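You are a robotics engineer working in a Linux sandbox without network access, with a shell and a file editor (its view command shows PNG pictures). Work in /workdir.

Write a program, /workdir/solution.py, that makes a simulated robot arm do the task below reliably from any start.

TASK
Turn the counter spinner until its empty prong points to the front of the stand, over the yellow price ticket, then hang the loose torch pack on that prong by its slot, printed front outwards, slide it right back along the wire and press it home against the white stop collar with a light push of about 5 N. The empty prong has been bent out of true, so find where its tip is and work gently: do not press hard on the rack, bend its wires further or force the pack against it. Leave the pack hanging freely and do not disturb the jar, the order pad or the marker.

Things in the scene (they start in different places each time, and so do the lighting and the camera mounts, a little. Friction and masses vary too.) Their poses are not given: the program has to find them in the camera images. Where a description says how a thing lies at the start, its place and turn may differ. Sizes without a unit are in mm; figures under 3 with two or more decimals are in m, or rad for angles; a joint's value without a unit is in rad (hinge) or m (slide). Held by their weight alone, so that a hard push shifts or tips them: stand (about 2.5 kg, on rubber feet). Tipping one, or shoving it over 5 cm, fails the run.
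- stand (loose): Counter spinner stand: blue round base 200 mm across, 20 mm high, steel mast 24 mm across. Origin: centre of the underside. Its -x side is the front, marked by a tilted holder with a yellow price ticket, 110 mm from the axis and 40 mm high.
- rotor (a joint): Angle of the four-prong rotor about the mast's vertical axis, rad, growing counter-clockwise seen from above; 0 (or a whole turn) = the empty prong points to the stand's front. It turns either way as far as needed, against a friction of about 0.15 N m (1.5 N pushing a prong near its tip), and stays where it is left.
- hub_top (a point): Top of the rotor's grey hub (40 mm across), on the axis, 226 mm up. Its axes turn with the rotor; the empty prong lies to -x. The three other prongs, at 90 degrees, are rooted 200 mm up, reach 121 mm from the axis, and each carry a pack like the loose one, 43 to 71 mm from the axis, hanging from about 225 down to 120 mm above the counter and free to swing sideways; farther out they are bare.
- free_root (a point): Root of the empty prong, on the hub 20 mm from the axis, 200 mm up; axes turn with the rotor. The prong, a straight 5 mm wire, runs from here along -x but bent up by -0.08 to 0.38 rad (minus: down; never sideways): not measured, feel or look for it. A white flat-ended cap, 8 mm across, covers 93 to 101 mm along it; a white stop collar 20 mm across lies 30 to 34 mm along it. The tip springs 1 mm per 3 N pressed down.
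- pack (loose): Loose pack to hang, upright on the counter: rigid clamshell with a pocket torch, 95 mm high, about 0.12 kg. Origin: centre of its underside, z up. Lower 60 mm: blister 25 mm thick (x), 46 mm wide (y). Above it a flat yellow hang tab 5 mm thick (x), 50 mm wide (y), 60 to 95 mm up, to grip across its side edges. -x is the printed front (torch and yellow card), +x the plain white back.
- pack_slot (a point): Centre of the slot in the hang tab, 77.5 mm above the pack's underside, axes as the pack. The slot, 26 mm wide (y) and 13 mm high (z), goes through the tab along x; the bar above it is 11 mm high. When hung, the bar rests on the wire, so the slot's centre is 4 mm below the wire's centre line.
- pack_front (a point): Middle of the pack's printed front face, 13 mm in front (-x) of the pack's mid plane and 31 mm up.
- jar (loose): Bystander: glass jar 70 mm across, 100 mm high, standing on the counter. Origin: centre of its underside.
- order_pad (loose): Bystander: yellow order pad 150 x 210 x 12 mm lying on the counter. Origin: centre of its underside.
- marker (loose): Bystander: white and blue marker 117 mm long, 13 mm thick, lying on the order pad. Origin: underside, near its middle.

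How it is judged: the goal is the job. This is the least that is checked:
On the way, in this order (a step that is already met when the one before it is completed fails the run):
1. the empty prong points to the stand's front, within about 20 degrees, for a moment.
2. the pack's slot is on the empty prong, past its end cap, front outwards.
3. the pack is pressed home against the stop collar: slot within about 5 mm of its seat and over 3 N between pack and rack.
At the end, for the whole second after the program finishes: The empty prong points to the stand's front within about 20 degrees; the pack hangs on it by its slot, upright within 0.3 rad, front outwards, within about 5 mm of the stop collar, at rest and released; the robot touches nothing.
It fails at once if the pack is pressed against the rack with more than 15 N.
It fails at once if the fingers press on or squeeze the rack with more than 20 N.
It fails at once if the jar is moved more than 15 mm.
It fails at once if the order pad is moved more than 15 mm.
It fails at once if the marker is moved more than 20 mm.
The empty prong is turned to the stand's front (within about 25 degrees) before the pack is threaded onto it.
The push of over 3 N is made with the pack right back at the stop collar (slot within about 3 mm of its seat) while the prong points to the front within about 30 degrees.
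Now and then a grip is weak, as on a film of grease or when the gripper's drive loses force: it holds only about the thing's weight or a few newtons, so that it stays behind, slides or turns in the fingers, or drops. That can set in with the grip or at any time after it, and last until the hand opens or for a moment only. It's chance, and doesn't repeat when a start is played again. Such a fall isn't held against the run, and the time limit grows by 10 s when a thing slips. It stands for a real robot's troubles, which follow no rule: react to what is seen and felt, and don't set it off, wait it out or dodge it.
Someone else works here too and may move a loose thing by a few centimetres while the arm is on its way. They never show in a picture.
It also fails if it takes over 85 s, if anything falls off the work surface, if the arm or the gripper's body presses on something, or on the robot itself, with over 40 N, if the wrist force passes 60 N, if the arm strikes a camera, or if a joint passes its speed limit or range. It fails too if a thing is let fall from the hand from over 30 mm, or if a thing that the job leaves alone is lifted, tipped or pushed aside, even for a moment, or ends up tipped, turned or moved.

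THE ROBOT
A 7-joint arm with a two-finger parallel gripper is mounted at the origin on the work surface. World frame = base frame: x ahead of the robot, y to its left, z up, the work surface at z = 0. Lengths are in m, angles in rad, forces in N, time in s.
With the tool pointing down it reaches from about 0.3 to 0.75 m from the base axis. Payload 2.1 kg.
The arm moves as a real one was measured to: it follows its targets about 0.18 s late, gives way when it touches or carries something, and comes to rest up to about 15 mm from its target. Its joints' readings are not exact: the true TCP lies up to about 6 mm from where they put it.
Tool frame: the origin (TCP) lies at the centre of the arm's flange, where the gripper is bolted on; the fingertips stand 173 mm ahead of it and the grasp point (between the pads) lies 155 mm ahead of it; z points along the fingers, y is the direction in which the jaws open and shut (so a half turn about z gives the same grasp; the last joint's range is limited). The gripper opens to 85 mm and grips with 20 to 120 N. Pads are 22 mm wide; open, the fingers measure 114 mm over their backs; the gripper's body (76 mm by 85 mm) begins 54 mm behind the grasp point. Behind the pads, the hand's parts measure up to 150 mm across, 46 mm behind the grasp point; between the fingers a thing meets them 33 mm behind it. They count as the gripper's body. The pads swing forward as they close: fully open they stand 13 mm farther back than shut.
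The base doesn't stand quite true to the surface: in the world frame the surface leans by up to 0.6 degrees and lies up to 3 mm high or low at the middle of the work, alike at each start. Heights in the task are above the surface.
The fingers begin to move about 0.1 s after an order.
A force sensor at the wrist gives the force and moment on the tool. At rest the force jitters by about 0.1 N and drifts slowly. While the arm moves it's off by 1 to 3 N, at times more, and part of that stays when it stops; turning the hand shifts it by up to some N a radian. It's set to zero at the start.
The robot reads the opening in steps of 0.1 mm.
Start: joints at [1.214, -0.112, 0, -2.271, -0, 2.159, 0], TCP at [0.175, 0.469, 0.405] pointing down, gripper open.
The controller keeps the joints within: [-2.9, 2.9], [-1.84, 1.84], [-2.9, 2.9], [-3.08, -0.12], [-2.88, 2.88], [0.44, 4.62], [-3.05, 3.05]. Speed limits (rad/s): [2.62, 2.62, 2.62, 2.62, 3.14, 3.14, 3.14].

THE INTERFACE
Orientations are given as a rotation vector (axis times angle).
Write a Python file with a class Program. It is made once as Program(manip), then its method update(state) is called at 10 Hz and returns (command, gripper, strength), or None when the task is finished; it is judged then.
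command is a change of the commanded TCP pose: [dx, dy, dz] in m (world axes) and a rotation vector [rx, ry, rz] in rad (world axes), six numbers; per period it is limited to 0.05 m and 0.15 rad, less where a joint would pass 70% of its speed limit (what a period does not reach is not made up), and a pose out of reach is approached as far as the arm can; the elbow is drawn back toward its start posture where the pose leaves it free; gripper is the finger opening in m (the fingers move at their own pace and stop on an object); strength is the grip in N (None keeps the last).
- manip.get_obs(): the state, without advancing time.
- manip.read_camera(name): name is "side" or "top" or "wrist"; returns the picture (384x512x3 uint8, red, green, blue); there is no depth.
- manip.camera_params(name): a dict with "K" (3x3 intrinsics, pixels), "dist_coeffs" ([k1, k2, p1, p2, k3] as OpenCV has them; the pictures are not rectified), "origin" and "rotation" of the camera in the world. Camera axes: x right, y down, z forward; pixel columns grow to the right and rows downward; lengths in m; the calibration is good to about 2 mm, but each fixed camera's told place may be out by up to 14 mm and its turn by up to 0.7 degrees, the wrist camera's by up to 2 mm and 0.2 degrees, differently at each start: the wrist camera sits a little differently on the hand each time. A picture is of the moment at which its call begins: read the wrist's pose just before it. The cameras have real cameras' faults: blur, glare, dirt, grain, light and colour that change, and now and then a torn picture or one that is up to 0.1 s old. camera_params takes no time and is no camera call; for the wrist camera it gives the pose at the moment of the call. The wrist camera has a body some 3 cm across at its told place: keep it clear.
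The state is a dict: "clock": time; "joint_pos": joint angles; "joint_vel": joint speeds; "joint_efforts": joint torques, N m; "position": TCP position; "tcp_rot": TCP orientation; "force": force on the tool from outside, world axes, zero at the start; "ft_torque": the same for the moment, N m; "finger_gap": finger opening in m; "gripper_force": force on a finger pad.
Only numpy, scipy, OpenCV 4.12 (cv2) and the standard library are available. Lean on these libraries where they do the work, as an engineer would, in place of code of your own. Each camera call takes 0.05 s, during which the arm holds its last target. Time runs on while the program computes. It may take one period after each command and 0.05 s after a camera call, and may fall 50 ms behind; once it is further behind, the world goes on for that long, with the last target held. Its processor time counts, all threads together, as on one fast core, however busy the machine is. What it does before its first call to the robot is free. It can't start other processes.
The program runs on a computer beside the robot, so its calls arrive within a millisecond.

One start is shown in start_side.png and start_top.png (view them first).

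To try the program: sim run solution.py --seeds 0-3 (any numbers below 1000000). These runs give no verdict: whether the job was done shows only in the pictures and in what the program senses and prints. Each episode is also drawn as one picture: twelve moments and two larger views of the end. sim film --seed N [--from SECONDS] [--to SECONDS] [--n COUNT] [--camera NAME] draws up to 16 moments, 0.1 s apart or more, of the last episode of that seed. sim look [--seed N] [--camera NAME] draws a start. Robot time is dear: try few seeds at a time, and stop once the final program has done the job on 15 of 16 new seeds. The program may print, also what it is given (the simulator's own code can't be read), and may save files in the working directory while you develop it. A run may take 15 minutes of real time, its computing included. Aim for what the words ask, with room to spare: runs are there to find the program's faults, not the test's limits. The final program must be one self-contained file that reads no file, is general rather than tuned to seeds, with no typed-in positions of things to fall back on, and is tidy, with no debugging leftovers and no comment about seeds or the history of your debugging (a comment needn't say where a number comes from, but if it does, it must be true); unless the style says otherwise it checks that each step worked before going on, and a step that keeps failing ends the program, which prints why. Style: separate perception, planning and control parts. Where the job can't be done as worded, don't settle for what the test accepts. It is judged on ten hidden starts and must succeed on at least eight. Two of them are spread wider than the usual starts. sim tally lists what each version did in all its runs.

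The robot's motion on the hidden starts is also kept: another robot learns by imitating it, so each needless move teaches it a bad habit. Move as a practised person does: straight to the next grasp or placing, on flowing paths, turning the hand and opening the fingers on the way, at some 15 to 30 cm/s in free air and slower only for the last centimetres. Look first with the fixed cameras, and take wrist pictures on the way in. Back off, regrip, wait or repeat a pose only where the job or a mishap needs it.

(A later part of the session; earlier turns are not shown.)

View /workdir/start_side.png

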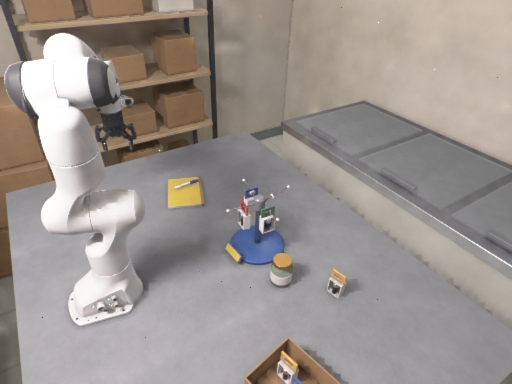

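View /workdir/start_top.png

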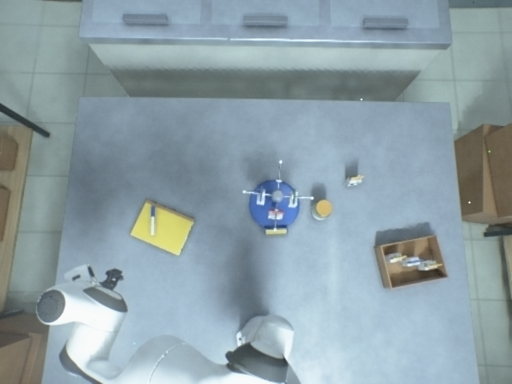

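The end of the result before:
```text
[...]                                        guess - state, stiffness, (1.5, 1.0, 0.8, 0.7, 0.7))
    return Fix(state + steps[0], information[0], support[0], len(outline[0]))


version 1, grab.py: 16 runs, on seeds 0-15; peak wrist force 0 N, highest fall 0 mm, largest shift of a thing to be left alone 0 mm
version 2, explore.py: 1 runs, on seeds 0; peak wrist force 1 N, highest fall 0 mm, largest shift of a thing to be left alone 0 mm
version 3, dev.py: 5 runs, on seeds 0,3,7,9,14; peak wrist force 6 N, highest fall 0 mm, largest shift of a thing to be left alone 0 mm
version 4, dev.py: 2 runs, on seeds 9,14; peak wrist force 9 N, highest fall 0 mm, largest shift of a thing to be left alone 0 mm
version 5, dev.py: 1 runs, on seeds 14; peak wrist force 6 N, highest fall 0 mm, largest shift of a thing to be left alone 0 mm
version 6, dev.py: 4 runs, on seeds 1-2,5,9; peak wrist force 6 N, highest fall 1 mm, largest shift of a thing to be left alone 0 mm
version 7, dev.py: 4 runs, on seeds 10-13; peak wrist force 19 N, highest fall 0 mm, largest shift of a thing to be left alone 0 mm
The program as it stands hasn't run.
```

```bash
cd /workdir && export OMP_NUM_THREADS=1 OPENBLAS_NUM_THREADS=1; python3 pic.py 13 1.3 2.06 2.21 2.36 2.51 2.66 2.81; cat last.txt | tail -30
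```

View /workdir/pics/a.png

```text
seed 11: ran (19.7 s, 0.2 s of it while the program computed)
  peaks (forces smoothed over 0.04 s; joint_speed as a share of its limit): {'wrist_N': 5.36, 'joint_speed': 0.33}
  printed:
    Pressed home with 5.4 N, -0.8 mm from the seat.
    Done: the pack hangs at the collar.
    REC 643425 t=18.3
seed 12: ran (24.03 s, 0.23 s of it while the program computed)
  peaks (forces smoothed over 0.04 s; joint_speed as a share of its limit): {'wrist_N': 5.26, 'joint_speed': 0.45}
  printed:
    Pressed home with 4.8 N, -0.5 mm from the seat.
    Done: the pack hangs at the collar.
    REC 96347f t=22.6
seed 13: ran (6.76 s, 1.21 s of it while the program computed)
  peaks (forces smoothed over 0.04 s; joint_speed as a share of its limit): {'wrist_N': 19.39, 'joint_speed': 0.19}; upsets: ['stand was moved 32 mm at 2.4 s']
  printed:
    At 3.0 s: the hand met something.
    At 3.9 s: the hand met something.
    At 4.2 s: the hand met something.
    At 4.4 s: the hand met something.
    At 4.7 s: the hand met something.
    At 4.9 s: the hand met something.
    At 5.2 s: the hand met something.
    At 5.5 s: the hand met something.
    Stopped: too many mishaps, the last: the hand met something.
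    REC d974ed t=3.7
seed 10 drawn, picture: /workdir/pics/film_33_10.png
seed 11 drawn, picture: /workdir/pics/film_33_11.png
seed 12 drawn, picture: /workdir/pics/film_33_12.png
seed 13 drawn, picture: /workdir/pics/film_33_13.png
4 run
```

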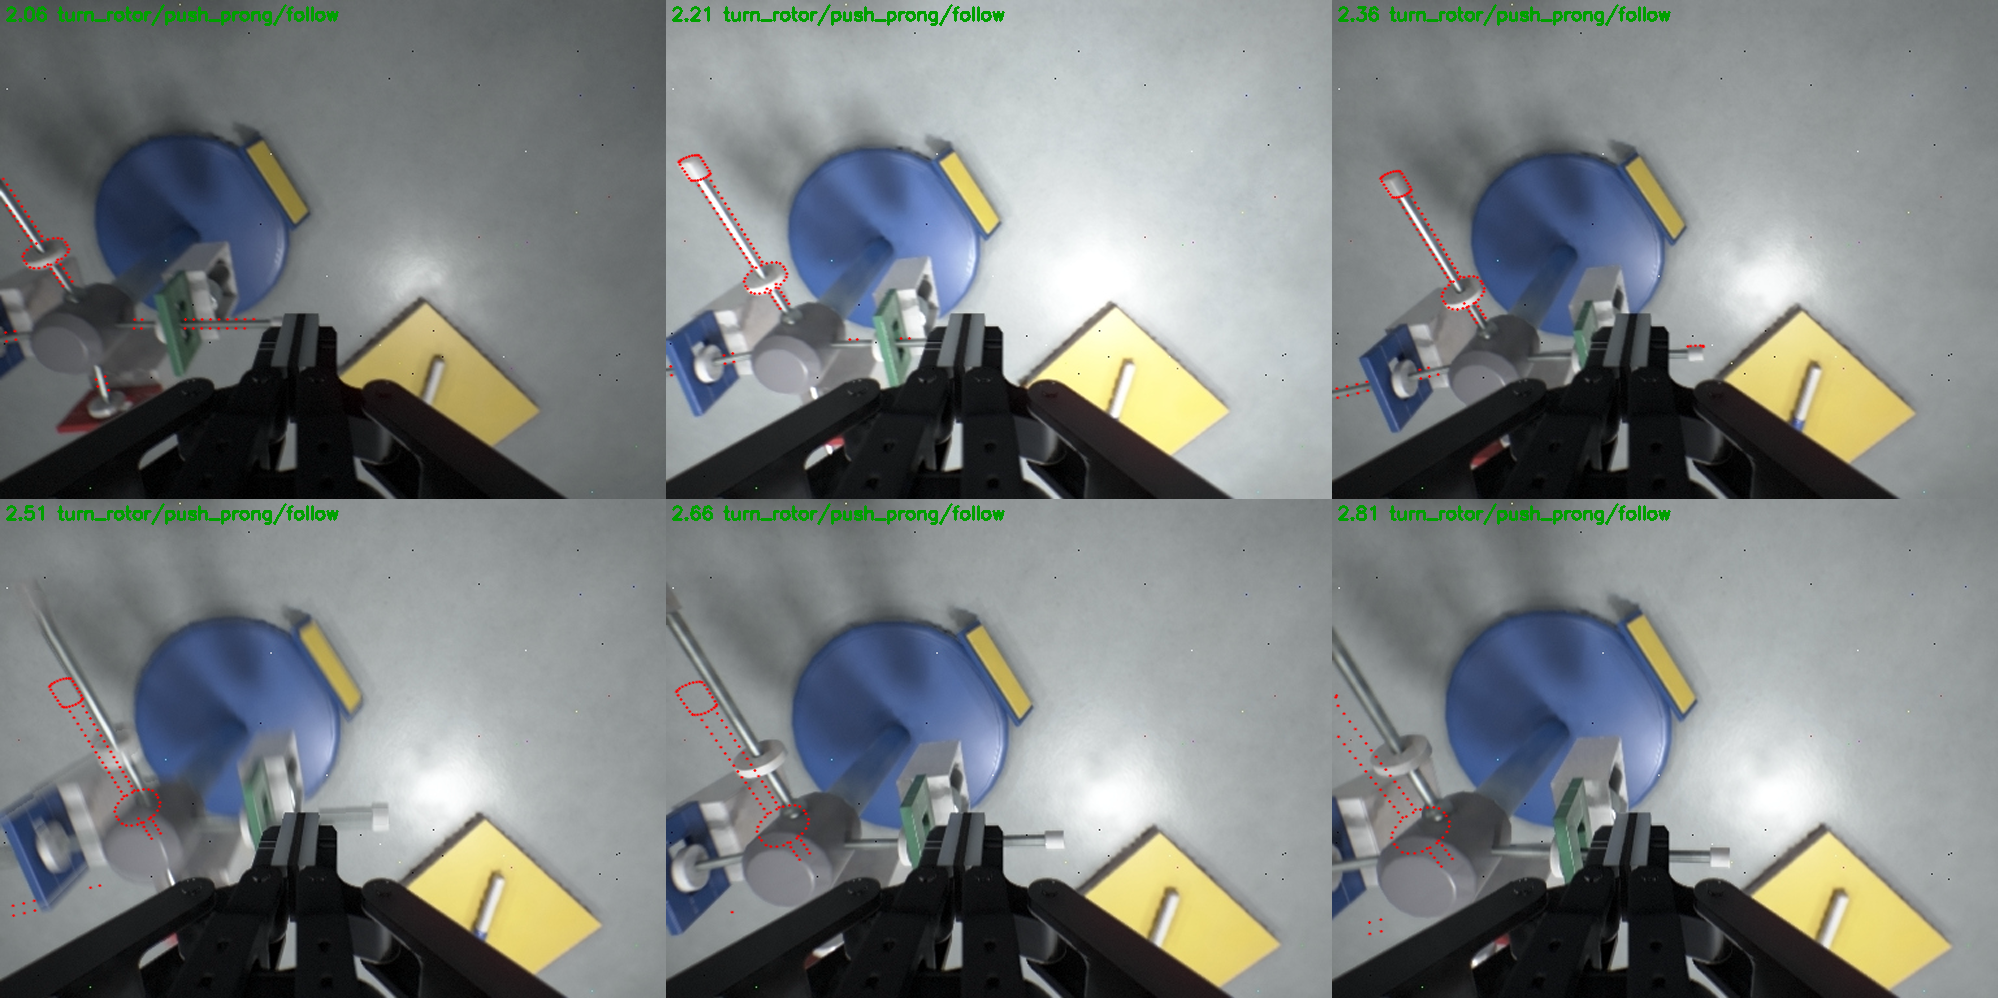

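```bash
cd /workdir && export OMP_NUM_THREADS=1 OPENBLAS_NUM_THREADS=1; ls data/*.pkl | tr '\n' ' '; cat > basechk.py <<'E'
exec(open('dbg.py').read())
for s in sys.argv[1:]:
    log,pics=load(s); out=[]
    for l in log:
        if l['pic'] is None or pics[l['pic']]['name']!='wrist' or not l['phase'].startswith(('turn','thread','press')) : continue
        if l['st']['clock']<1.5: continue
        v=viewof(pics[l['pic']]); place=np.r_[l['rack'][:2],0]; c=place.copy()
        vis=v.sees(place+ring(0.1,0.02,16)).mean()
        for reach, step in ((0.07, 0.01), (0.01, 0.002)):
            place,score=best_match(v,BASE_STENCIL,place+lattice(span(reach,step),span(reach,step),0.0))
        out.append('%.1f%s:%d(%.1f,%.1f,m%d)'%(l['st']['clock'],l['phase'][:2],1000*np.linalg.norm(place-c),score,vis,l['rn'][1]))
    print(s,' '.join(out)); print()
E
python3 basechk.py 13 2 3 10 11 12 9; python3 show.py 2 15.3 17 1 | cut -c1-200;  python3 show.py 3 2 3.4 1| cut -c1-200
```

```bash
cd /workdir && export OMP_NUM_THREADS=1 OPENBLAS_NUM_THREADS=1; python3 show.py 12 13 23 1 | cut -c1-230; cat swing.py
```

```text
data/ex.pkl data/run0.pkl data/run1.pkl data/run10.pkl data/run11.pkl data/run12.pkl data/run13.pkl data/run14.pkl data/run2.pkl data/run3.pkl data/run5.pkl data/run7.pkl data/run9.pkl data/s0.pkl data/s1.pkl data/s10.pkl data/s11.pkl data/s12.pkl data/s13.pkl data/s14.pkl data/s15.pkl data/s2.pkl data/s3.pkl data/s4.pkl data/s5.pkl data/s6.pkl data/s7.pkl data/s8.pkl data/s9.pkl 13 1.6tu:0(0.7,0.7,m0) 1.8tu:2(0.7,1.0,m0) 1.9tu:2(0.7,1.0,m0) 2.1tu:4(0.7,1.0,m0) 2.2tu:4(0.7,0.9,m0) 2.4tu:2(0.8,0.9,m0) 2.5tu:36(0.7,0.8,m1) 2.7tu:33(0.8,0.7,m1) 2.8tu:34(0.7,0.7,m1)

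2 1.5tu:15(0.4,0.4,m0) 1.9tu:6(0.5,0.7,m0) 2.2tu:5(0.6,0.8,m0) 2.6tu:4(0.5,0.8,m0) 2.9tu:2(0.5,0.8,m0) 3.3tu:0(0.5,1.0,m0) 3.4tu:2(0.6,1.0,m0) 3.6tu:0(0.6,1.0,m0) 3.7tu:2(0.6,0.9,m0) 3.9tu:8(0.6,0.8,m0) 4.0tu:2(0.6,0.7,m0) 4.2tu:2(0.6,0.7,m0) 4.3tu:4(0.7,0.6,m0) 4.5tu:2(0.7,0.7,m0) 4.6tu:4(0.6,0.7,m0) 4.8tu:4(0.7,0.7,m0) 4.9tu:4(0.7,0.8,m0) 5.1tu:4(0.7,0.8,m0) 5.2tu:4(0.7,0.9,m0) 5.5tu:2(0.7,1.0,m0) 5.6tu:2(0.7,1.0,m0) 5.8tu:4(0.7,1.0,m0) 5.9tu:4(0.7,1.0,m0) 13.1th:80(0.2,0.2,m0) 13.2th:80(0.2,0.2,m0) 13.4th:97(0.2,0.2,m0) 13.5th:43(0.2,0.2,m0) 13.7th:43(0.2,0.2,m0) 13.8th:43(0.2,0.2,m0) 14.0th:41(0.2,0.2,m0) 14.1th:10(0.2,0.2,m0) 14.3th:10(0.2,0.2,m0) 14.4th:8(0.2,0.3,m0) 14.6th:8(0.2,0.4,m0) 14.7th:2(0.2,0.4,m0) 14.9pr:2(0.2,0.4,m0) 15.1pr:2(0.2,0.4,m0) 15.2pr:2(0.3,0.4,m0) 15.4pr:4(0.3,0.6,m0) 15.5pr:2(0.4,0.6,m0) 15.7pr:2(0.5,0.6,m0) 15.8pr:2(0.5,0.8,m0) 16.0pr:2(0.5,0.8,m0) 16.1pr:20(0.5,0.8,m1)

3 1.6tu:17(0.3,0.3,m0) 1.7tu:14(0.4,0.4,m0) 1.9tu:17(0.6,0.6,m0) 2.0tu:17(0.7,0.8,m0) 2.2tu:17(0.7,1.0,m0) 2.3tu:6(0.6,1.0,m0) 2.5tu:6(0.7,1.0,m0) 2.6tu:17(0.7,0.9,m1) 2.8tu:6(0.7,0.8,m0) 4.7tu:2(0.6,0.9,m0) 4.9tu:4(0.6,0.9,m0) 5.0tu:2(0.6,0.9,m0) 5.2tu:2(0.6,0.9,m0) 13.9th:4(0.4,0.4,m0) 14.1th:8(0.4,0.5,m0) 14.2th:8(0.4,0.5,m0) 14.4th:6(0.4,0.6,m0) 14.5th:11(0.4,0.6,m0) 14.7th:12(0.4,0.6,m0) 14.8th:6(0.3,0.6,m0) 15.0th:2(0.3,0.6,m0) 15.1th:2(0.3,0.6,m0) 15.3th:2(0.4,0.6,m0) 15.4th:9(0.3,0.6,m0) 15.6th:12(0.3,0.6,m0) 15.7th:9(0.3,0.6,m0) 15.9th:21(0.3,0.6,m0) 16.0th:14(0.3,0.6,m0) 16.2th:25(0.4,0.7,m0) 16.3th:53(0.4,0.7,m0) 16.5th:28(0.4,0.8,m0)

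10 1.8tu:14(0.4,0.4,m0) 2.2tu:8(0.6,0.7,m1) 2.5tu:6(0.6,0.8,m0) 2.9tu:4(0.5,0.8,m0) 3.2tu:28(0.5,0.8,m0) 3.6tu:31(0.5,0.7,m0) 3.9tu:10(0.4,0.8,m0) 4.1tu:4(0.5,0.9,m0) 4.2tu:2(0.6,1.0,m0) 4.4tu:4(0.6,1.0,m0) 4.5tu:2(0.7,0.9,m0) 4.7tu:0(0.7,0.8,m0) 4.8tu:2(0.6,0.7,m0) 5.0tu:8(0.7,0.8,m0) 5.1tu:6(0.7,0.7,m0) 5.3tu:6(0.7,0.7,m0) 5.4tu:4(0.7,0.7,m0) 5.6tu:8(0.7,0.8,m0) 5.7tu:4(0.8,0.7,m0) 5.9tu:6(0.8,0.8,m0) 6.0tu:4(0.8,0.9,m0) 6.2tu:6(0.8,0.9,m0) 6.4tu:4(0.8,1.0,m0) 6.6tu:2(0.8,1.0,m0) 6.7tu:2(0.8,1.0,m0) 6.9tu:6(0.8,1.0,m0) 12.8th:10(0.3,0.6,m0) 13.0th:6(0.4,0.6,m0) 13.1th:4(0.4,0.6,m0) 13.3th:4(0.4,0.7,m0) 13.4th:2(0.4,0.7,m0) 13.6th:2(0.4,0.7,m0) 13.7th:2(0.4,0.7,m0) 13.9th:0(0.4,0.7,m0) 14.0th:2(0.5,0.7,m0) 14.2th:2(0.5,0.7,m0) 14.4pr:2(0.5,0.7,m0) 14.5pr:0(0.5,0.7,m0) 14.7pr:0(0.5,0.7,m0) 14.8pr:2(0.5,0.8,m0) 15.0pr:2(0.5,0.8,m0) 15.1pr:2(0.6,0.8,m0) 15.3pr:2(0.6,0.8,m0) 15.4pr:2(0.6,0.8,m0) 15.6pr:2(0.6,0.8,m0) 15.7pr:4(0.6,0.8,m0) 15.9pr:4(0.6,0.8,m0) 16.0pr:4(0.6,0.8,m0) 16.2pr:4(0.6,0.8,m0) 16.3pr:4(0.6,0.8,m0) 16.5pr:4(0.6,0.8,m0) 16.6pr:4(0.6,0.8,m0)

11 1.6tu:2(0.8,0.9,m0) 1.7tu:2(0.8,1.0,m0) 1.9tu:2(0.7,1.0,m0) 2.0tu:4(0.7,0.9,m0) 2.2tu:4(0.7,0.8,m0) 2.3tu:2(0.6,0.8,m0) 2.5tu:2(0.7,0.8,m0) 2.6tu:2(0.7,0.7,m0) 2.8tu:2(0.7,0.7,m0) 2.9tu:2(0.7,0.7,m0) 3.1tu:4(0.7,0.8,m0) 3.2tu:2(0.6,0.7,m0) 3.4tu:2(0.7,0.8,m0) 3.5tu:0(0.8,0.9,m0) 3.7tu:0(0.8,0.9,m0) 3.8tu:4(0.7,1.0,m0) 4.0tu:2(0.7,1.0,m0) 4.1tu:2(0.7,1.0,m0) 4.4tu:4(0.6,0.9,m0) 4.5tu:2(0.6,0.8,m0) 4.7tu:4(0.6,0.8,m0) 4.8tu:2(0.6,0.8,m0) 13.1th:2(0.3,0.4,m0) 13.3th:2(0.3,0.4,m0) 13.4th:2(0.3,0.4,m0) 13.6th:8(0.3,0.4,m0) 13.7th:8(0.3,0.4,m0) 13.9th:8(0.3,0.4,m0) 14.0th:10(0.2,0.4,m0) 14.2th:8(0.2,0.4,m0) 14.3th:10(0.2,0.4,m0) 14.5th:43(0.2,0.4,m0) 14.7pr:50(0.2,0.4,m0) 14.8pr:53(0.2,0.5,m0) 15.0pr:73(0.2,0.5,m0) 15.1pr:59(0.3,0.6,m0) 15.3pr:42(0.3,0.6,m0) 15.4pr:36(0.3,0.6,m0) 15.6pr:45(0.4,0.7,m0) 15.7pr:45(0.3,0.7,m0) 15.9pr:56(0.3,0.7,m0) 16.0pr:21(0.4,0.8,m0) 16.2pr:22(0.4,0.8,m0) 16.3pr:22(0.4,0.8,m0) 16.5pr:22(0.4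,0.8,m0) 16.6pr:22(0.4,0.8,m0) 16.8pr:22(0.3,0.8,m0)

12 1.6tu:7(0.6,0.8,m1) 1.7tu:14(0.6,1.0,m2) 1.9tu:2(0.6,1.0,m0) 2.0tu:4(0.6,1.0,m0) 2.2tu:2(0.6,0.9,m0) 2.3tu:8(0.6,0.8,m0) 2.5tu:2(0.7,0.8,m0) 2.6tu:5(0.7,0.8,m0) 2.8tu:6(0.6,0.7,m0) 2.9tu:7(0.6,0.7,m0) 3.1tu:5(0.5,0.7,m0) 3.2tu:8(0.5,0.6,m0) 3.4tu:8(0.6,0.6,m0) 3.5tu:6(0.7,0.6,m0) 3.7tu:2(0.7,0.6,m0) 3.8tu:0(0.7,0.6,m0) 4.0tu:6(0.7,0.6,m0) 4.1tu:0(0.7,0.8,m0) 4.3tu:4(0.7,0.7,m0) 4.4tu:2(0.7,0.8,m0) 4.6tu:2(0.6,0.9,m0) 4.7tu:2(0.7,0.9,m0) 4.9tu:2(0.6,1.0,m0) 5.0tu:2(0.6,1.0,m0) 5.2tu:4(0.6,1.0,m0) 5.4tu:2(0.6,0.8,m0) 5.6tu:2(0.6,0.8,m0) 5.7tu:2(0.6,0.8,m0) 5.9tu:4(0.6,0.8,m0) 13.8th:2(0.3,0.6,m0) 14.0th:2(0.3,0.6,m0) 14.1th:0(0.4,0.7,m0) 14.3th:2(0.3,0.7,m0) 14.4th:2(0.3,0.7,m1) 14.6th:2(0.4,0.7,m0) 14.7th:2(0.3,0.7,m0) 14.9th:2(0.3,0.7,m0) 15.0th:2(0.4,0.7,m0) 15.2th:0(0.4,0.7,m0) 15.4pr:4(0.4,0.7,m0) 15.5pr:4(0.4,0.6,m0) 15.7pr:4(0.4,0.8,m0) 15.8pr:2(0.4,0.8,m0) 16.0pr:4(0.5,0.8,m0) 16.1pr:4(0.5,0.8,m0) 16.3pr:0(0.5,0.8,m0) 16.4pr:4(0.6,0.8,m0) 16.6pr:2(0.6,0.8,m0) 16.7pr:2(0.5,0.8,m0) 16.9pr:2(0.6,0.8,m0) 17.0pr:0(0.5,0.8,m0) 17.2pr:0(0.6,0.8,m0) 17.3pr:0(0.6,0.8,m0) 17.5pr:6(0.5,0.8,m0) 17.6pr:4(0.6,0.8,m0) 17.8pr:0(0.5,0.8,m0) 17.9pr:2(0.5,0.8,m0) 18.1pr:4(0.6,0.8,m0)

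9 1.8tu:15(0.8,1.0,m1) 2.2tu:2(0.7,1.0,m0) 2.3tu:7(0.7,1.0,m0) 2.6tu:5(0.7,1.0,m0) 2.9tu:4(0.7,1.0,m0) 3.3tu:0(0.6,1.0,m0) 3.4tu:0(0.7,0.9,m0) 3.6tu:4(0.6,0.8,m0) 3.7tu:6(0.6,0.8,m0) 3.9tu:2(0.7,0.7,m0) 4.0tu:2(0.7,0.6,m0) 4.2tu:6(0.7,0.7,m0) 4.3tu:2(0.7,0.8,m0) 4.5tu:2(0.7,0.8,m0) 4.6tu:2(0.7,0.7,m0) 4.8tu:2(0.7,0.8,m0) 4.9tu:8(0.7,0.9,m0) 5.2tu:4(0.7,1.0,m0) 5.3tu:2(0.7,1.0,m0) 5.5tu:2(0.7,1.0,m0) 5.6tu:6(0.7,1.0,m0) 12.5th:67(0.2,0.2,m0) 12.7th:60(0.2,0.2,m0) 12.8th:71(0.2,0.2,m0) 13.0th:78(0.2,0.2,m0) 13.1th:79(0.2,0.2,m0) 13.3th:72(0.2,0.2,m0) 13.4th:78(0.2,0.2,m0) 13.6th:79(0.2,0.2,m0) 13.7th:74(0.2,0.2,m0) 13.9th:70(0.2,0.2,m0) 14.0th:72(0.2,0.2,m0) 14.2pr:76(0.2,0.2,m0) 14.4pr:16(0.2,0.2,m0) 14.5pr:27(0.2,0.3,m0) 14.7pr:2(0.3,0.4,m0) 14.8pr:4(0.3,0.4,m0) 15.0pr:4(0.4,0.6,m0) 15.1pr:0(0.4,0.6,m0) 15.3pr:2(0.4,0.6,m0) 15.4pr:4(0.5,0.7,m0) 15.6pr:4(0.5,0.7,m0) 15.7pr:4(0.5,0.7,m0) 15.9pr:2(0.5,0.7,m0) 16.0pr:2(0.5,0.7,m0) 16.2pr:5(0.5,0.7,m0) 16.3pr:4(0.5,0.7,m0) 16.5pr:2(0.5,0.7,m0)

15.37 press_home [399 26 210] -0.22 e [0.5 1.2 -1.5] F [-0.6 0.7 -0.6] g49.1 tip [355.9 36.2 227.2] [-0.216 0.237] (35, 0) pk [0.2 -0.6 149.4] [-0.01 0.00 -0.01] (36, 0) 18.0 slot[-66.7 -1.5 -0.8] c22
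15.52 press_home [406 25 208] -0.22 e [0.9 1.4 -1.5] F [-0.6 -0.5 -1.0] g49.1 tip [355.9 36.4 226.9] [-0.215 0.237] (36, 0) pk [0.2 -0.6 149.3] [-0.01 0.00 -0.01] (37, 0) 18.5 slot[-59.7 -1.8 -1.2] c2
15.67 press_home [411 24 206] -0.22 e [1.5 1.1 -2.3] F [0.4 0.4 -0.7] g49.1 tip [356.0 36.6 226.5] [-0.215 0.237] (37, 0) pk [0.2 -0.6 149.3] [-0.01 0.00 -0.01] (38, 0) 18.9 slot[-53.0 -1.8 -0.9] c22
15.82 press_home [414 24 206] -0.22 e [1.8 0.1 -1.6] F [-0.5 0.3 -0.8] g49.1 tip [356.0 36.7 226.3] [-0.214 0.238] (38, 0) pk [0.1 -0.6 149.3] [-0.01 0.00 -0.01] (39, 0) 19.4 slot[-46.8 -0.8 -1.9] c24
15.97 press_home [416 23 205] -0.22 e [1.0 -0.7 0.2] F [0.4 -0.7 -1.3] g49.1 tip [356.0 36.8 226.3] [-0.214 0.238] (39, 0) pk [0.1 -0.6 149.3] [-0.01 0.00 -0.01] (40, 0) 19.9 slot[-41.6 0.3 -3.8] c23
16.12 press_home [419 23 204] -0.22 e [-0.1 -1.0 1.4] F [-0.6 0.0 -1.3] g49.1 tip [356.0 36.8 226.3] [-0.214 0.238] (39, 1) pk [0.1 -0.6 149.2] [-0.01 -0.00 -0.01] (41, 0) 20.3 slot[-37.6 1.0 -4.8] c3
16.27 recover/let_ [418 23 203] -0.22 e [0.0 0.0 0.0] F [0.2 -0.4 -1.5] g49.1 tip [339.6 45.3 223.3] [-0.205 0.215] (2, 0) pk [0.1 -0.6 149.2] [-0.01 -0.00 -0.01] (42, 0) 20.8 slot[-17.8 -4.9 0.4] c35
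16.37 recover/let_ [418 23 203] -0.22 e [-1.5 0.6 0.1] F [0.4 -0.5 -1.0] g49.1 tip [339.6 45.3 223.3] [-0.205 0.215] (2, 0) pk [0.1 -0.6 149.2] [-0.01 -0.00 -0.01] (42, 0) 20.8 slot[-16.2 -5.1 0.6] c2
16.47 recover/let_ [418 23 203] -0.22 e [-1.6 0.6 0.2] F [-0.2 -0.6 -0.3] g62.2 tip [339.6 45.3 223.3] [-0.205 0.215] (2, 0) pk [0.1 -0.6 149.2] [-0.01 -0.00 -0.01] (42, 0) 20.8 slot[-16.1 -5.2 0.5] c
16.62 recover/let_ [418 23 211] -0.22 e [-1.6 0.6 0.2] F [-0.5 -0.1 -0.3] g64.0 tip [339.5 45.6 223.9] [-0.208 0.220] (3, 0) pk [422.0 21.5 200.4] [0.20 0.03 -0.08] (1, 0) 10.4  c25
16.77 recover/let_ [418 23 230] -0.22 e [-1.6 0.6 2.7] F [-0.5 -0.4 -0.7] g64.0 tip [339.5 45.6 224.0] [-0.208 0.220] (4, 0) pk [422.5 20.7 199.7] [0.22 0.04 -0.07] (2, 0) 10.9  c26
16.92 recover/let_ [418 23 253] -0.22 e [-2.2 0.5 8.1] F [0.3 -1.1 0.2] g64.0 tip [339.5 45.6 224.0] [-0.209 0.220] (5, 0) pk [422.5 20.7 199.7] [0.22 0.04 -0.07] (2, 1) 10.9  c25
Traceback (most recent call last):
  File "/workdir/show.py", line 4, in <module>
    st=l['st'];r=Rack(l['rack']);P=Pack(l['pack'],l['att'],toolof(st) if l['in_hand'] else Frame(np.eye(3),np.zeros(3)))
                 ~~~~^^^^^^^^^^^
  File "<string>", line 441, in __init__
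  File "<string>", line 443, in <genexpr>
IndexError: index 8 is out of bounds for axis 0 with size 8
```

```text
13.09 carry/follow [344 102 203] -0.18 e [1.6 3.3 1.1] F [-0.6 0.4 -0.7] g49.1 tip [376.5 95.6 204.2] [-0.183 0.015] (11, 0) pk [-0.4 -0.0 150.4] [-0.00 -0.00 0.00] (17, 0) 10.9 slot[-143.3 -9.5 -0.3] c18
13.24 carry/follow [350 100 203] -0.18 e [1.7 2.6 1.8] F [-0.1 -0.4 -1.3] g49.1 tip [376.5 95.6 204.2] [-0.183 0.015] (11, 0) pk [-0.4 -0.0 150.3] [-0.00 -0.00 0.00] (18, 0) 11.4 slot[-139.5 -4.5 -1.5] c18
13.39 carry/follow [356 98 203] -0.18 e [2.4 1.2 1.8] F [-0.6 0.5 -1.6] g49.1 tip [375.3 94.2 204.1] [-0.181 0.015] (12, 0) pk [-0.4 -0.0 150.2] [-0.00 -0.00 0.00] (19, 0) 11.8 slot[-133.1 -0.0 -1.6] c23
13.54 carry/follow [361 97 203] -0.18 e [2.4 -0.8 1.7] F [-1.2 0.1 -1.3] g49.1 tip [374.8 94.4 204.6] [-0.182 0.015] (13, 0) pk [-0.5 -0.0 150.2] [0.00 -0.00 0.00] (20, 0) 12.3 slot[-126.5 1.5 -2.1] c23
13.69 carry/follow [361 97 203] -0.18 e [1.1 0.8 1.4] F [-1.1 -0.4 -0.8] g49.1 tip [374.6 94.5 204.9] [-0.181 0.015] (14, 0) pk [-0.5 -0.0 150.2] [0.00 -0.00 0.00] (21, 0) 12.8 slot[-119.1 -0.7 -1.9] c25
13.84 thread [365 96 203] -0.18 e [-0.8 2.1 1.3] F [0.1 0.1 -0.8] g49.1 tip [374.6 94.5 204.8] [-0.179 0.015] (15, 0) pk [-0.5 -0.0 150.1] [0.00 -0.00 0.00] (22, 0) 13.2 slot[-114.0 -1.9 -1.5] c24
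13.99 thread [368 96 203] -0.18 e [-0.3 0.7 0.6] F [-0.5 0.2 -1.0] g49.1 tip [374.7 94.4 204.6] [-0.180 0.015] (16, 0) pk [-0.5 -0.0 150.1] [0.00 -0.00 0.00] (23, 0) 13.7 slot[-113.4 -0.6 -0.4] c34
14.14 thread [372 95 202] -0.18 e [0.3 0.3 0.1] F [0.0 0.5 -1.0] g49.1 tip [375.1 94.2 204.3] [-0.184 0.015] (17, 0) pk [-0.5 -0.0 150.1] [0.00 -0.00 0.00] (24, 0) 14.2 slot[-111.2 -0.3 0.4] c31
14.29 thread [374 94 203] -0.18 e [-0.3 1.1 0.2] F [-0.2 -0.2 -0.9] g49.1 tip [374.6 94.3 204.5] [-0.183 0.016] (18, 0) pk [-0.5 -0.0 150.1] [0.00 -0.00 0.00] (25, 0) 14.6 slot[-106.3 -1.0 -0.2] c32
14.44 thread [378 94 203] -0.18 e [-0.7 1.0 0.7] F [-0.2 0.1 -1.7] g49.1 tip [374.6 94.3 204.5] [-0.183 0.016] (18, 1) pk [-0.5 -0.0 150.1] [0.00 -0.00 0.00] (26, 0) 15.1 slot[-102.6 -0.9 -0.9] c33
14.59 thread [381 93 202] -0.19 e [-0.6 -0.0 0.9] F [-0.3 0.4 -1.4] g49.1 tip [374.4 94.3 204.4] [-0.188 0.015] (19, 0) pk [-0.5 -0.0 150.1] [0.00 -0.00 0.00] (27, 0) 15.6 slot[-99.7 0.1 -0.8] c31
14.74 thread [384 93 202] -0.19 e [-0.6 0.3 0.6] F [-0.1 0.7 -0.9] g49.1 tip [374.3 94.4 204.2] [-0.189 0.016] (20, 0) pk [-0.5 0.0 150.1] [0.00 -0.00 0.00] (28, 0) 16.0 slot[-96.3 -0.3 -0.4] c24
14.89 thread [387 92 202] -0.19 e [-0.6 0.6 0.4] F [-1.2 0.5 -0.8] g49.1 tip [374.4 94.4 203.8] [-0.189 0.016] (21, 0) pk [-0.5 0.0 150.2] [0.00 -0.01 0.00] (29, 0) 16.5 slot[-93.2 -0.6 0.0] c24
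15.04 thread [391 91 201] -0.19 e [-0.5 0.2 0.2] F [-0.5 -0.1 -1.3] g49.1 tip [374.8 94.3 203.2] [-0.192 0.019] (22, 0) pk [-0.5 0.0 150.2] [0.00 -0.01 0.00] (30, 0) 17.0 slot[-90.5 -0.0 0.6] c24
15.19 thread [394 91 201] -0.19 e [0.0 -0.1 -0.0] F [-0.7 0.5 -1.8] g49.1 tip [374.7 94.3 203.3] [-0.192 0.019] (23, 0) pk [-0.4 0.0 150.3] [0.00 -0.01 0.00] (31, 0) 17.5 slot[-87.4 0.1 0.2] c24
15.39 press_home [399 90 200] -0.19 e [-0.1 0.7 0.0] F [0.0 0.4 -1.4] g49.1 tip [374.0 94.8 204.6] [-0.190 0.014] (25, 0) pk [-0.4 0.0 150.3] [0.00 -0.01 0.00] (33, 0) 18.4 slot[-81.8 -1.1 -1.4] c46
15.54 press_home [406 89 199] -0.19 e [0.3 1.0 -0.1] F [-0.3 0.3 -1.1] g49.1 tip [373.7 95.2 205.1] [-0.189 0.013] (26, 0) pk [-0.4 0.0 150.3] [0.00 -0.01 0.00] (34, 0) 18.9 slot[-78.3 -1.5 -2.3] c23
15.69 press_home [413 88 199] -0.19 e [1.0 1.0 -0.6] F [-0.9 0.4 -1.0] g49.1 tip [373.5 95.4 205.5] [-0.187 0.013] (27, 0) pk [-0.4 0.0 150.3] [0.00 -0.00 0.00] (35, 0) 19.3 slot[-73.7 -1.6 -3.0] c24
15.84 press_home [420 87 199] -0.19 e [1.9 0.7 -0.7] F [-1.5 0.0 -1.4] g49.1 tip [373.3 95.7 205.7] [-0.186 0.014] (28, 0) pk [-0.4 0.0 150.3] [0.00 -0.00 0.00] (36, 0) 19.8 slot[-67.2 -1.5 -3.9] c25
15.99 press_home [427 86 199] -0.19 e [1.8 0.8 -0.3] F [-0.5 0.6 -1.3] g49.1 tip [373.3 95.9 205.8] [-0.184 0.015] (29, 0) pk [-0.3 0.0 150.4] [0.00 -0.00 -0.00] (37, 0) 20.3 slot[-59.8 -1.6 -4.4] c26
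16.14 press_home [432 85 199] -0.19 e [1.4 0.8 0.0] F [-0.5 -0.2 -1.2] g49.1 tip [373.3 96.0 205.6] [-0.183 0.015] (30, 0) pk [-0.3 0.0 150.4] [0.00 -0.01 -0.00] (38, 0) 20.7 slot[-52.1 -1.3 -4.4] c25
16.29 press_home [435 85 199] -0.18 e [0.4 0.5 0.1] F [-0.4 -0.0 -1.2] g49.1 tip [373.4 96.0 205.3] [-0.182 0.014] (31, 0) pk [-0.3 0.0 150.4] [0.00 -0.01 -0.00] (39, 0) 21.2 slot[-44.9 -0.7 -4.3] c28
16.44 press_home [437 84 199] -0.18 e [-1.0 -0.4 0.1] F [-0.3 0.2 -0.9] g49.1 tip [373.4 96.0 205.2] [-0.181 0.014] (32, 0) pk [-0.3 0.0 150.4] [0.00 -0.01 -0.00] (40, 0) 21.7 slot[-39.6 0.5 -4.3] c27
16.59 press_home [440 84 199] -0.18 e [-1.7 -1.8 -0.1] F [-0.3 0.5 -0.8] g49.1 tip [373.3 96.1 205.3] [-0.181 0.015] (33, 0) pk [-0.4 0.0 150.4] [0.00 -0.00 -0.00] (41, 0) 22.1 slot[-36.4 1.9 -4.4] c26
16.74 press_home [441 84 199] -0.18 e [0.3 -2.3 -0.0] F [-2.7 0.5 0.1] g49.1 tip [373.3 96.1 205.4] [-0.180 0.015] (34, 0) pk [-0.4 0.0 150.4] [0.00 -0.00 -0.00] (42, 0) 22.6 slot[-36.0 2.1 -4.6] c26
16.89 press_home [442 84 199] -0.18 e [2.2 -2.5 0.0] F [-4.0 0.8 1.2] g49.1 tip [373.3 96.1 205.4] [-0.180 0.015] (34, 0) pk [-0.4 0.0 150.3] [0.00 -0.00 -0.00] (43, 0) 23.0 slot[-36.0 2.0 -4.5] c17
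17.04 press_home [442 84 200] -0.18 e [3.3 -2.6 0.4] F [-5.2 0.8 1.2] g49.1 tip [373.3 96.1 205.4] [-0.180 0.015] (34, 0) pk [-0.4 0.0 150.3] [0.00 0.00 -0.00] (44, 0) 23.5 slot[-35.9 2.0 -4.5] c16
17.19 press_home [442 84 200] -0.18 e [3.8 -2.7 1.0] F [-5.0 0.9 0.6] g49.1 tip [373.3 96.1 205.4] [-0.180 0.015] (34, 0) pk [-0.4 0.0 150.3] [0.00 0.00 -0.00] (45, 0) 24.0 slot[-35.9 2.0 -4.5] c16
17.34 press_home [443 84 201] -0.18 e [4.1 -2.8 1.5] F [-5.4 0.9 0.3] g49.1 tip [373.3 96.1 205.4] [-0.180 0.015] (34, 0) pk [-0.5 0.0 150.3] [0.00 0.00 -0.00] (46, 0) 24.4 slot[-36.0 2.0 -4.4] c17
17.49 press_home [443 84 201] -0.18 e [4.3 -2.8 1.7] F [-5.4 0.6 0.4] g49.1 tip [373.3 96.1 205.4] [-0.180 0.015] (34, 0) pk [-0.5 0.0 150.3] [0.00 0.00 -0.00] (47, 0) 24.9 slot[-36.0 2.0 -4.4] c16
17.64 press_home [443 83 201] -0.18 e [4.5 -2.8 1.9] F [-5.0 1.1 0.0] g49.1 tip [373.3 96.1 205.4] [-0.180 0.015] (34, 0) pk [-0.5 0.0 150.3] [0.00 0.00 -0.00] (48, 0) 25.3 slot[-36.0 2.0 -4.4] c17
17.79 press_home [443 83 201] -0.18 e [4.7 -2.9 2.1] F [-5.9 1.1 0.4] g49.1 tip [373.3 96.1 205.4] [-0.180 0.015] (34, 0) pk [-0.5 0.0 150.3] [0.00 0.00 -0.00] (49, 0) 25.8 slot[-36.0 2.0 -4.4] c16
17.94 press_home [443 83 201] -0.18 e [4.9 -2.9 2.3] F [-5.3 1.2 0.1] g49.1 tip [373.3 96.1 205.4] [-0.180 0.015] (34, 0) pk [-0.5 0.0 150.3] [0.00 0.00 0.00] (50, 0) 26.3 slot[-36.0 2.0 -4.4] c16
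18.09 press_home [443 83 201] -0.18 e [4.9 -2.9 2.4] F [-5.3 1.1 -0.2] g49.1 tip [373.3 96.1 205.4] [-0.180 0.015] (34, 0) pk [-0.5 0.0 150.3] [0.00 0.00 0.00] (51, 0) 26.7 slot[-36.0 2.0 -4.4] c16
18.19 press_home [440 85 200] -0.18 e [5.0 -2.9 2.5] F [-5.4 0.9 -0.2] g49.1 tip [373.3 96.1 205.4] [-0.180 0.015] (34, 0) pk [-0.5 0.0 150.3] [0.00 0.00 0.00] (51, 0) 26.7 slot[-36.0 2.0 -4.4] c3
18.29 press_home [438 86 199] -0.18 e [5.2 -3.0 2.5] F [-4.2 0.5 -0.5] g49.1 tip [373.3 96.1 205.4] [-0.180 0.015] (34, 0) pk [-0.5 0.0 150.3] [0.00 0.00 0.00] (51, 0) 26.7 slot[-36.1 2.0 -4.4] c2
18.39 release/let_ [438 86 199] -0.18 e [3.4 -2.5 1.5] F [-1.6 -0.1 -0.4] g49.1 tip [373.3 96.1 205.4] [-0.180 0.015] (34, 0) pk [-0.5 0.0 150.3] [0.00 0.00 0.00] (51, 0) 26.7 slot[-36.3 2.6 -4.3] c2
18.49 release/let_ [438 86 199] -0.18 e [1.1 -1.8 0.3] F [-0.9 0.2 -0.9] g49.1 tip [373.3 96.1 205.4] [-0.180 0.015] (34, 0) pk [-0.5 0.0 150.3] [0.00 0.00 0.00] (51, 0) 26.7 slot[-36.5 3.3 -4.3] c2
18.59 release/let_ [438 86 199] -0.18 e [-0.0 -1.5 -0.2] F [-0.4 0.5 0.6] g62.2 tip [373.3 96.1 205.4] [-0.180 0.015] (34, 0) pk [-0.5 0.0 150.3] [0.00 0.00 0.00] (51, 0) 26.7 slot[-36.3 3.5 -4.1] c2
18.74 release/let_ [438 86 209] -0.18 e [-0.2 -1.1 -0.4] F [-0.1 -0.0 0.1] g64.0 tip [373.3 96.1 205.4] [-0.180 0.015] (35, 0) pk [437.6 87.0 199.6] [-0.12 -0.01 0.01] (1, 0) 100.4  c27
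18.89 release/let_ [438 86 232] -0.18 e [-0.5 -1.4 3.4] F [-0.6 -0.1 -0.6] g64.0 tip [373.3 96.1 205.4] [-0.179 0.015] (36, 0) pk [437.5 87.1 199.6] [-0.10 0.01 0.02] (2, 0) 100.9  c27
19.04 release/let_ [438 86 249] -0.18 e [-2.3 -2.2 11.0] F [-0.3 0.5 -1.3] g64.0 tip [373.4 96.0 205.4] [-0.179 0.015] (37, 0) pk [437.5 87.5 199.8] [-0.03 0.01 0.01] (3, 0) 101.3  c28
19.19 release/let_ [438 86 259] -0.18 e [-4.3 -2.1 12.4] F [-0.8 1.2 -0.7] g64.0 tip [373.7 95.8 205.1] [-0.179 0.013] (38, 0) pk [438.0 87.0 199.6] [-0.08 0.01 0.01] (4, 0) 101.7  c26
19.34 release/let_ [438 86 264] -0.18 e [-4.6 -1.5 6.3] F [1.2 1.1 1.2] g64.0 tip [373.9 95.5 204.9] [-0.178 0.013] (39, 0) pk [437.9 86.6 199.3] [-0.12 0.03 0.00] (5, 0) 102.1  c28
19.49 release/let_ [438 86 266] -0.18 e [-3.6 -1.5 1.2] F [-0.4 0.3 0.6] g64.0 tip [374.1 95.3 204.6] [-0.178 0.012] (40, 0) pk [438.0 86.9 199.4] [-0.05 0.02 0.00] (6, 0) 102.4  c26
19.64 release/let_ [438 86 266] -0.18 e [-2.1 -1.7 0.3] F [-0.6 -0.1 0.4] g64.0 tip [374.2 95.2 204.2] [-0.178 0.012] (41, 0) pk [438.0 86.9 199.9] [-0.06 -0.00 0.00] (7, 0) 102.7  c27
19.79 release/let_ [438 86 266] -0.18 e [-1.4 -1.5 0.5] F [-0.1 0.1 0.3] g64.0 tip [374.2 94.9 204.1] [-0.179 0.012] (42, 0) pk [437.9 86.5 199.7] [-0.12 0.03 0.00] (8, 0) 103.1  c28
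19.94 release/let_ [438 86 266] -0.18 e [-1.5 -1.1 0.5] F [-0.1 0.2 0.1] g64.0 tip [374.3 94.9 204.0] [-0.179 0.011] (43, 0) pk [438.0 86.8 199.7] [-0.06 0.01 0.01] (9, 0) 103.4  c26
20.09 release/let_ [438 86 266] -0.18 e [-1.6 -0.8 0.5] F [-0.4 0.2 0.1] g64.0 tip [374.3 95.0 203.9] [-0.179 0.011] (44, 0) pk [438.1 86.9 199.7] [-0.03 0.01 0.01] (10, 0) 103.7  c24
20.24 release/let_ [438 86 266] -0.18 e [-1.5 -1.0 0.5] F [0.0 0.3 0.4] g64.0 tip [374.4 94.9 203.8] [-0.179 0.010] (45, 0) pk [438.0 86.6 199.7] [-0.09 0.02 0.01] (11, 0) 104.1  c26
20.39 release/let_ [438 86 266] -0.18 e [-1.5 -1.2 0.5] F [-0.0 0.4 0.1] g64.0 tip [374.4 94.9 203.7] [-0.179 0.010] (46, 0) pk [438.1 86.6 199.7] [-0.09 0.01 0.00] (12, 0) 104.4  c28
20.54 release/let_ [438 86 266] -0.18 e [-1.6 -0.9 0.5] F [-0.3 0.5 0.2] g64.0 tip [374.4 94.9 203.7] [-0.178 0.010] (47, 0) pk [438.1 86.9 199.8] [-0.03 0.01 0.00] (13, 0) 104.7  c25
20.69 release/let_ [438 86 266] -0.18 e [-1.6 -0.6 0.4] F [-0.2 0.7 0.3] g64.0 tip [374.4 94.9 203.6] [-0.178 0.009] (48, 0) pk [438.1 86.6 199.6] [-0.09 0.02 0.01] (14, 0) 105.1  c24
20.84 release/let_ [438 86 266] -0.18 e [-1.5 -0.6 0.2] F [-0.2 0.6 0.1] g64.0 tip [374.4 94.9 203.5] [-0.178 0.009] (49, 0) pk [438.0 86.5 199.6] [-0.11 0.02 0.01] (15, 0) 105.4  c26
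20.99 release/let_ [438 86 266] -0.18 e [-1.2 -0.8 0.1] F [-0.3 0.6 0.2] g64.0 tip [374.4 94.9 203.5] [-0.178 0.008] (50, 0) pk [438.1 86.8 199.6] [-0.04 0.01 0.01] (16, 0) 105.8  c25
21.14 release/let_ [438 86 266] -0.18 e [-1.0 -0.6 0.1] F [-0.8 0.3 -0.1] g64.0 tip [374.4 94.9 203.4] [-0.178 0.008] (51, 0) pk [438.1 86.7 199.6] [-0.07 0.01 0.01] (17, 0) 106.1  c25
21.29 release/let_ [438 86 266] -0.18 e [-1.1 -0.3 0.1] F [-0.4 0.4 -0.0] g64.0 tip [374.4 94.9 203.4] [-0.178 0.008] (52, 0) pk [438.1 86.4 199.4] [-0.11 0.02 0.00] (18, 0) 106.4  c26
21.44 release/let_ [438 86 266] -0.18 e [-1.1 -0.3 0.1] F [-0.5 0.3 0.2] g64.0 tip [374.4 94.8 203.3] [-0.178 0.007] (53, 0) pk [438.2 86.7 199.5] [-0.05 0.01 0.00] (19, 0) 106.8  c27
21.59 release/let_ [438 86 266] -0.18 e [-1.0 -0.5 0.1] F [-0.1 0.2 0.2] g64.0 tip [374.5 94.8 203.3] [-0.178 0.007] (54, 0) pk [438.1 86.8 199.6] [-0.05 0.01 0.01] (20, 0) 107.1  c25
21.74 release/let_ [438 86 266] -0.18 e [-1.0 -0.6 0.1] F [-0.4 0.1 0.0] g64.0 tip [374.5 94.8 203.2] [-0.178 0.007] (55, 0) pk [438.0 86.5 199.5] [-0.11 0.02 0.01] (21, 0) 107.5  c25
21.89 release/let_ [438 86 266] -0.18 e [-0.9 -0.3 0.1] F [-0.4 0.3 -0.0] g64.0 tip [374.5 94.8 203.2] [-0.178 0.007] (56, 0) pk [438.1 86.6 199.5] [-0.07 0.01 0.01] (22, 0) 107.8  c34
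22.04 release/let_ [438 86 266] -0.18 e [-0.9 -0.0 0.1] F [-0.4 0.2 0.1] g64.0 tip [374.5 94.8 203.2] [-0.178 0.007] (57, 0) pk [438.2 86.8 199.5] [-0.04 0.01 0.00] (23, 0) 108.1  c23
22.19 release/let_ [438 86 266] -0.18 e [-0.8 -0.2 0.1] F [-0.7 0.4 0.2] g64.0 tip [374.5 94.9 203.1] [-0.178 0.006] (58, 0) pk [438.1 86.6 199.4] [-0.09 0.02 0.01] (24, 0) 108.5  c23
22.34 release/let_ [438 86 266] -0.18 e [-0.8 -0.5 0.1] F [-0.5 0.4 0.3] g64.0 tip [374.5 94.8 203.0] [-0.178 0.006] (59, 0) pk [438.1 86.5 199.4] [-0.09 0.02 0.01] (25, 0) 108.8  c23
22.49 release/let_ [438 86 266] -0.18 e [-0.8 -0.4 0.1] F [-0.4 0.6 0.0] g64.0 tip [374.5 94.9 203.0] [-0.178 0.006] (60, 0) pk [438.2 86.8 199.6] [-0.04 0.01 0.01] (26, 0) 109.2  c25
22.59  [438 86 266] -0.18 e [-0.8 -0.4 0.1] F [-0.2 -0.1 0.1] g64.0 tip [374.5 94.9 203.0] [-0.178 0.006] (60, 0) pk [438.2 86.8 199.6] [-0.04 0.01 0.01] (26, 0) 109.2  c1
exec(open('dbg.py').read())
for s in sys.argv[1:]:
    log,pics=load(s);L=[l for l in log if 'release' in l['phase'] and l['pic'] and not l['in_hand']];l0=L[-1];o=[]
    for l in L:
        f=fit_edges(viewof(pics[l['pic']]),lambda x:Pack(x,l0['att']),l0['pack'],np.diag(np.square([.002,.002,.002,.06,.08,.08])))
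        if f:
            P=Pack(f.state,l0['att']).frame;r=Rack(l0['rack']);o.append(np.r_[l['st']['clock'],1000*rotvec_of(r.frame.R.T@P.R),1000*r.prong.inv()(P.p),f.support*100])
    o=np.array(o);print(s,'bend %.2f'%l0['rack'][6],'t0 %.1f'%o[0,0])
    for k,n in enumerate('roll pitch yaw x y z sup'.split()): print('  ',n,fmt(o[:,k+1],1,0))
```

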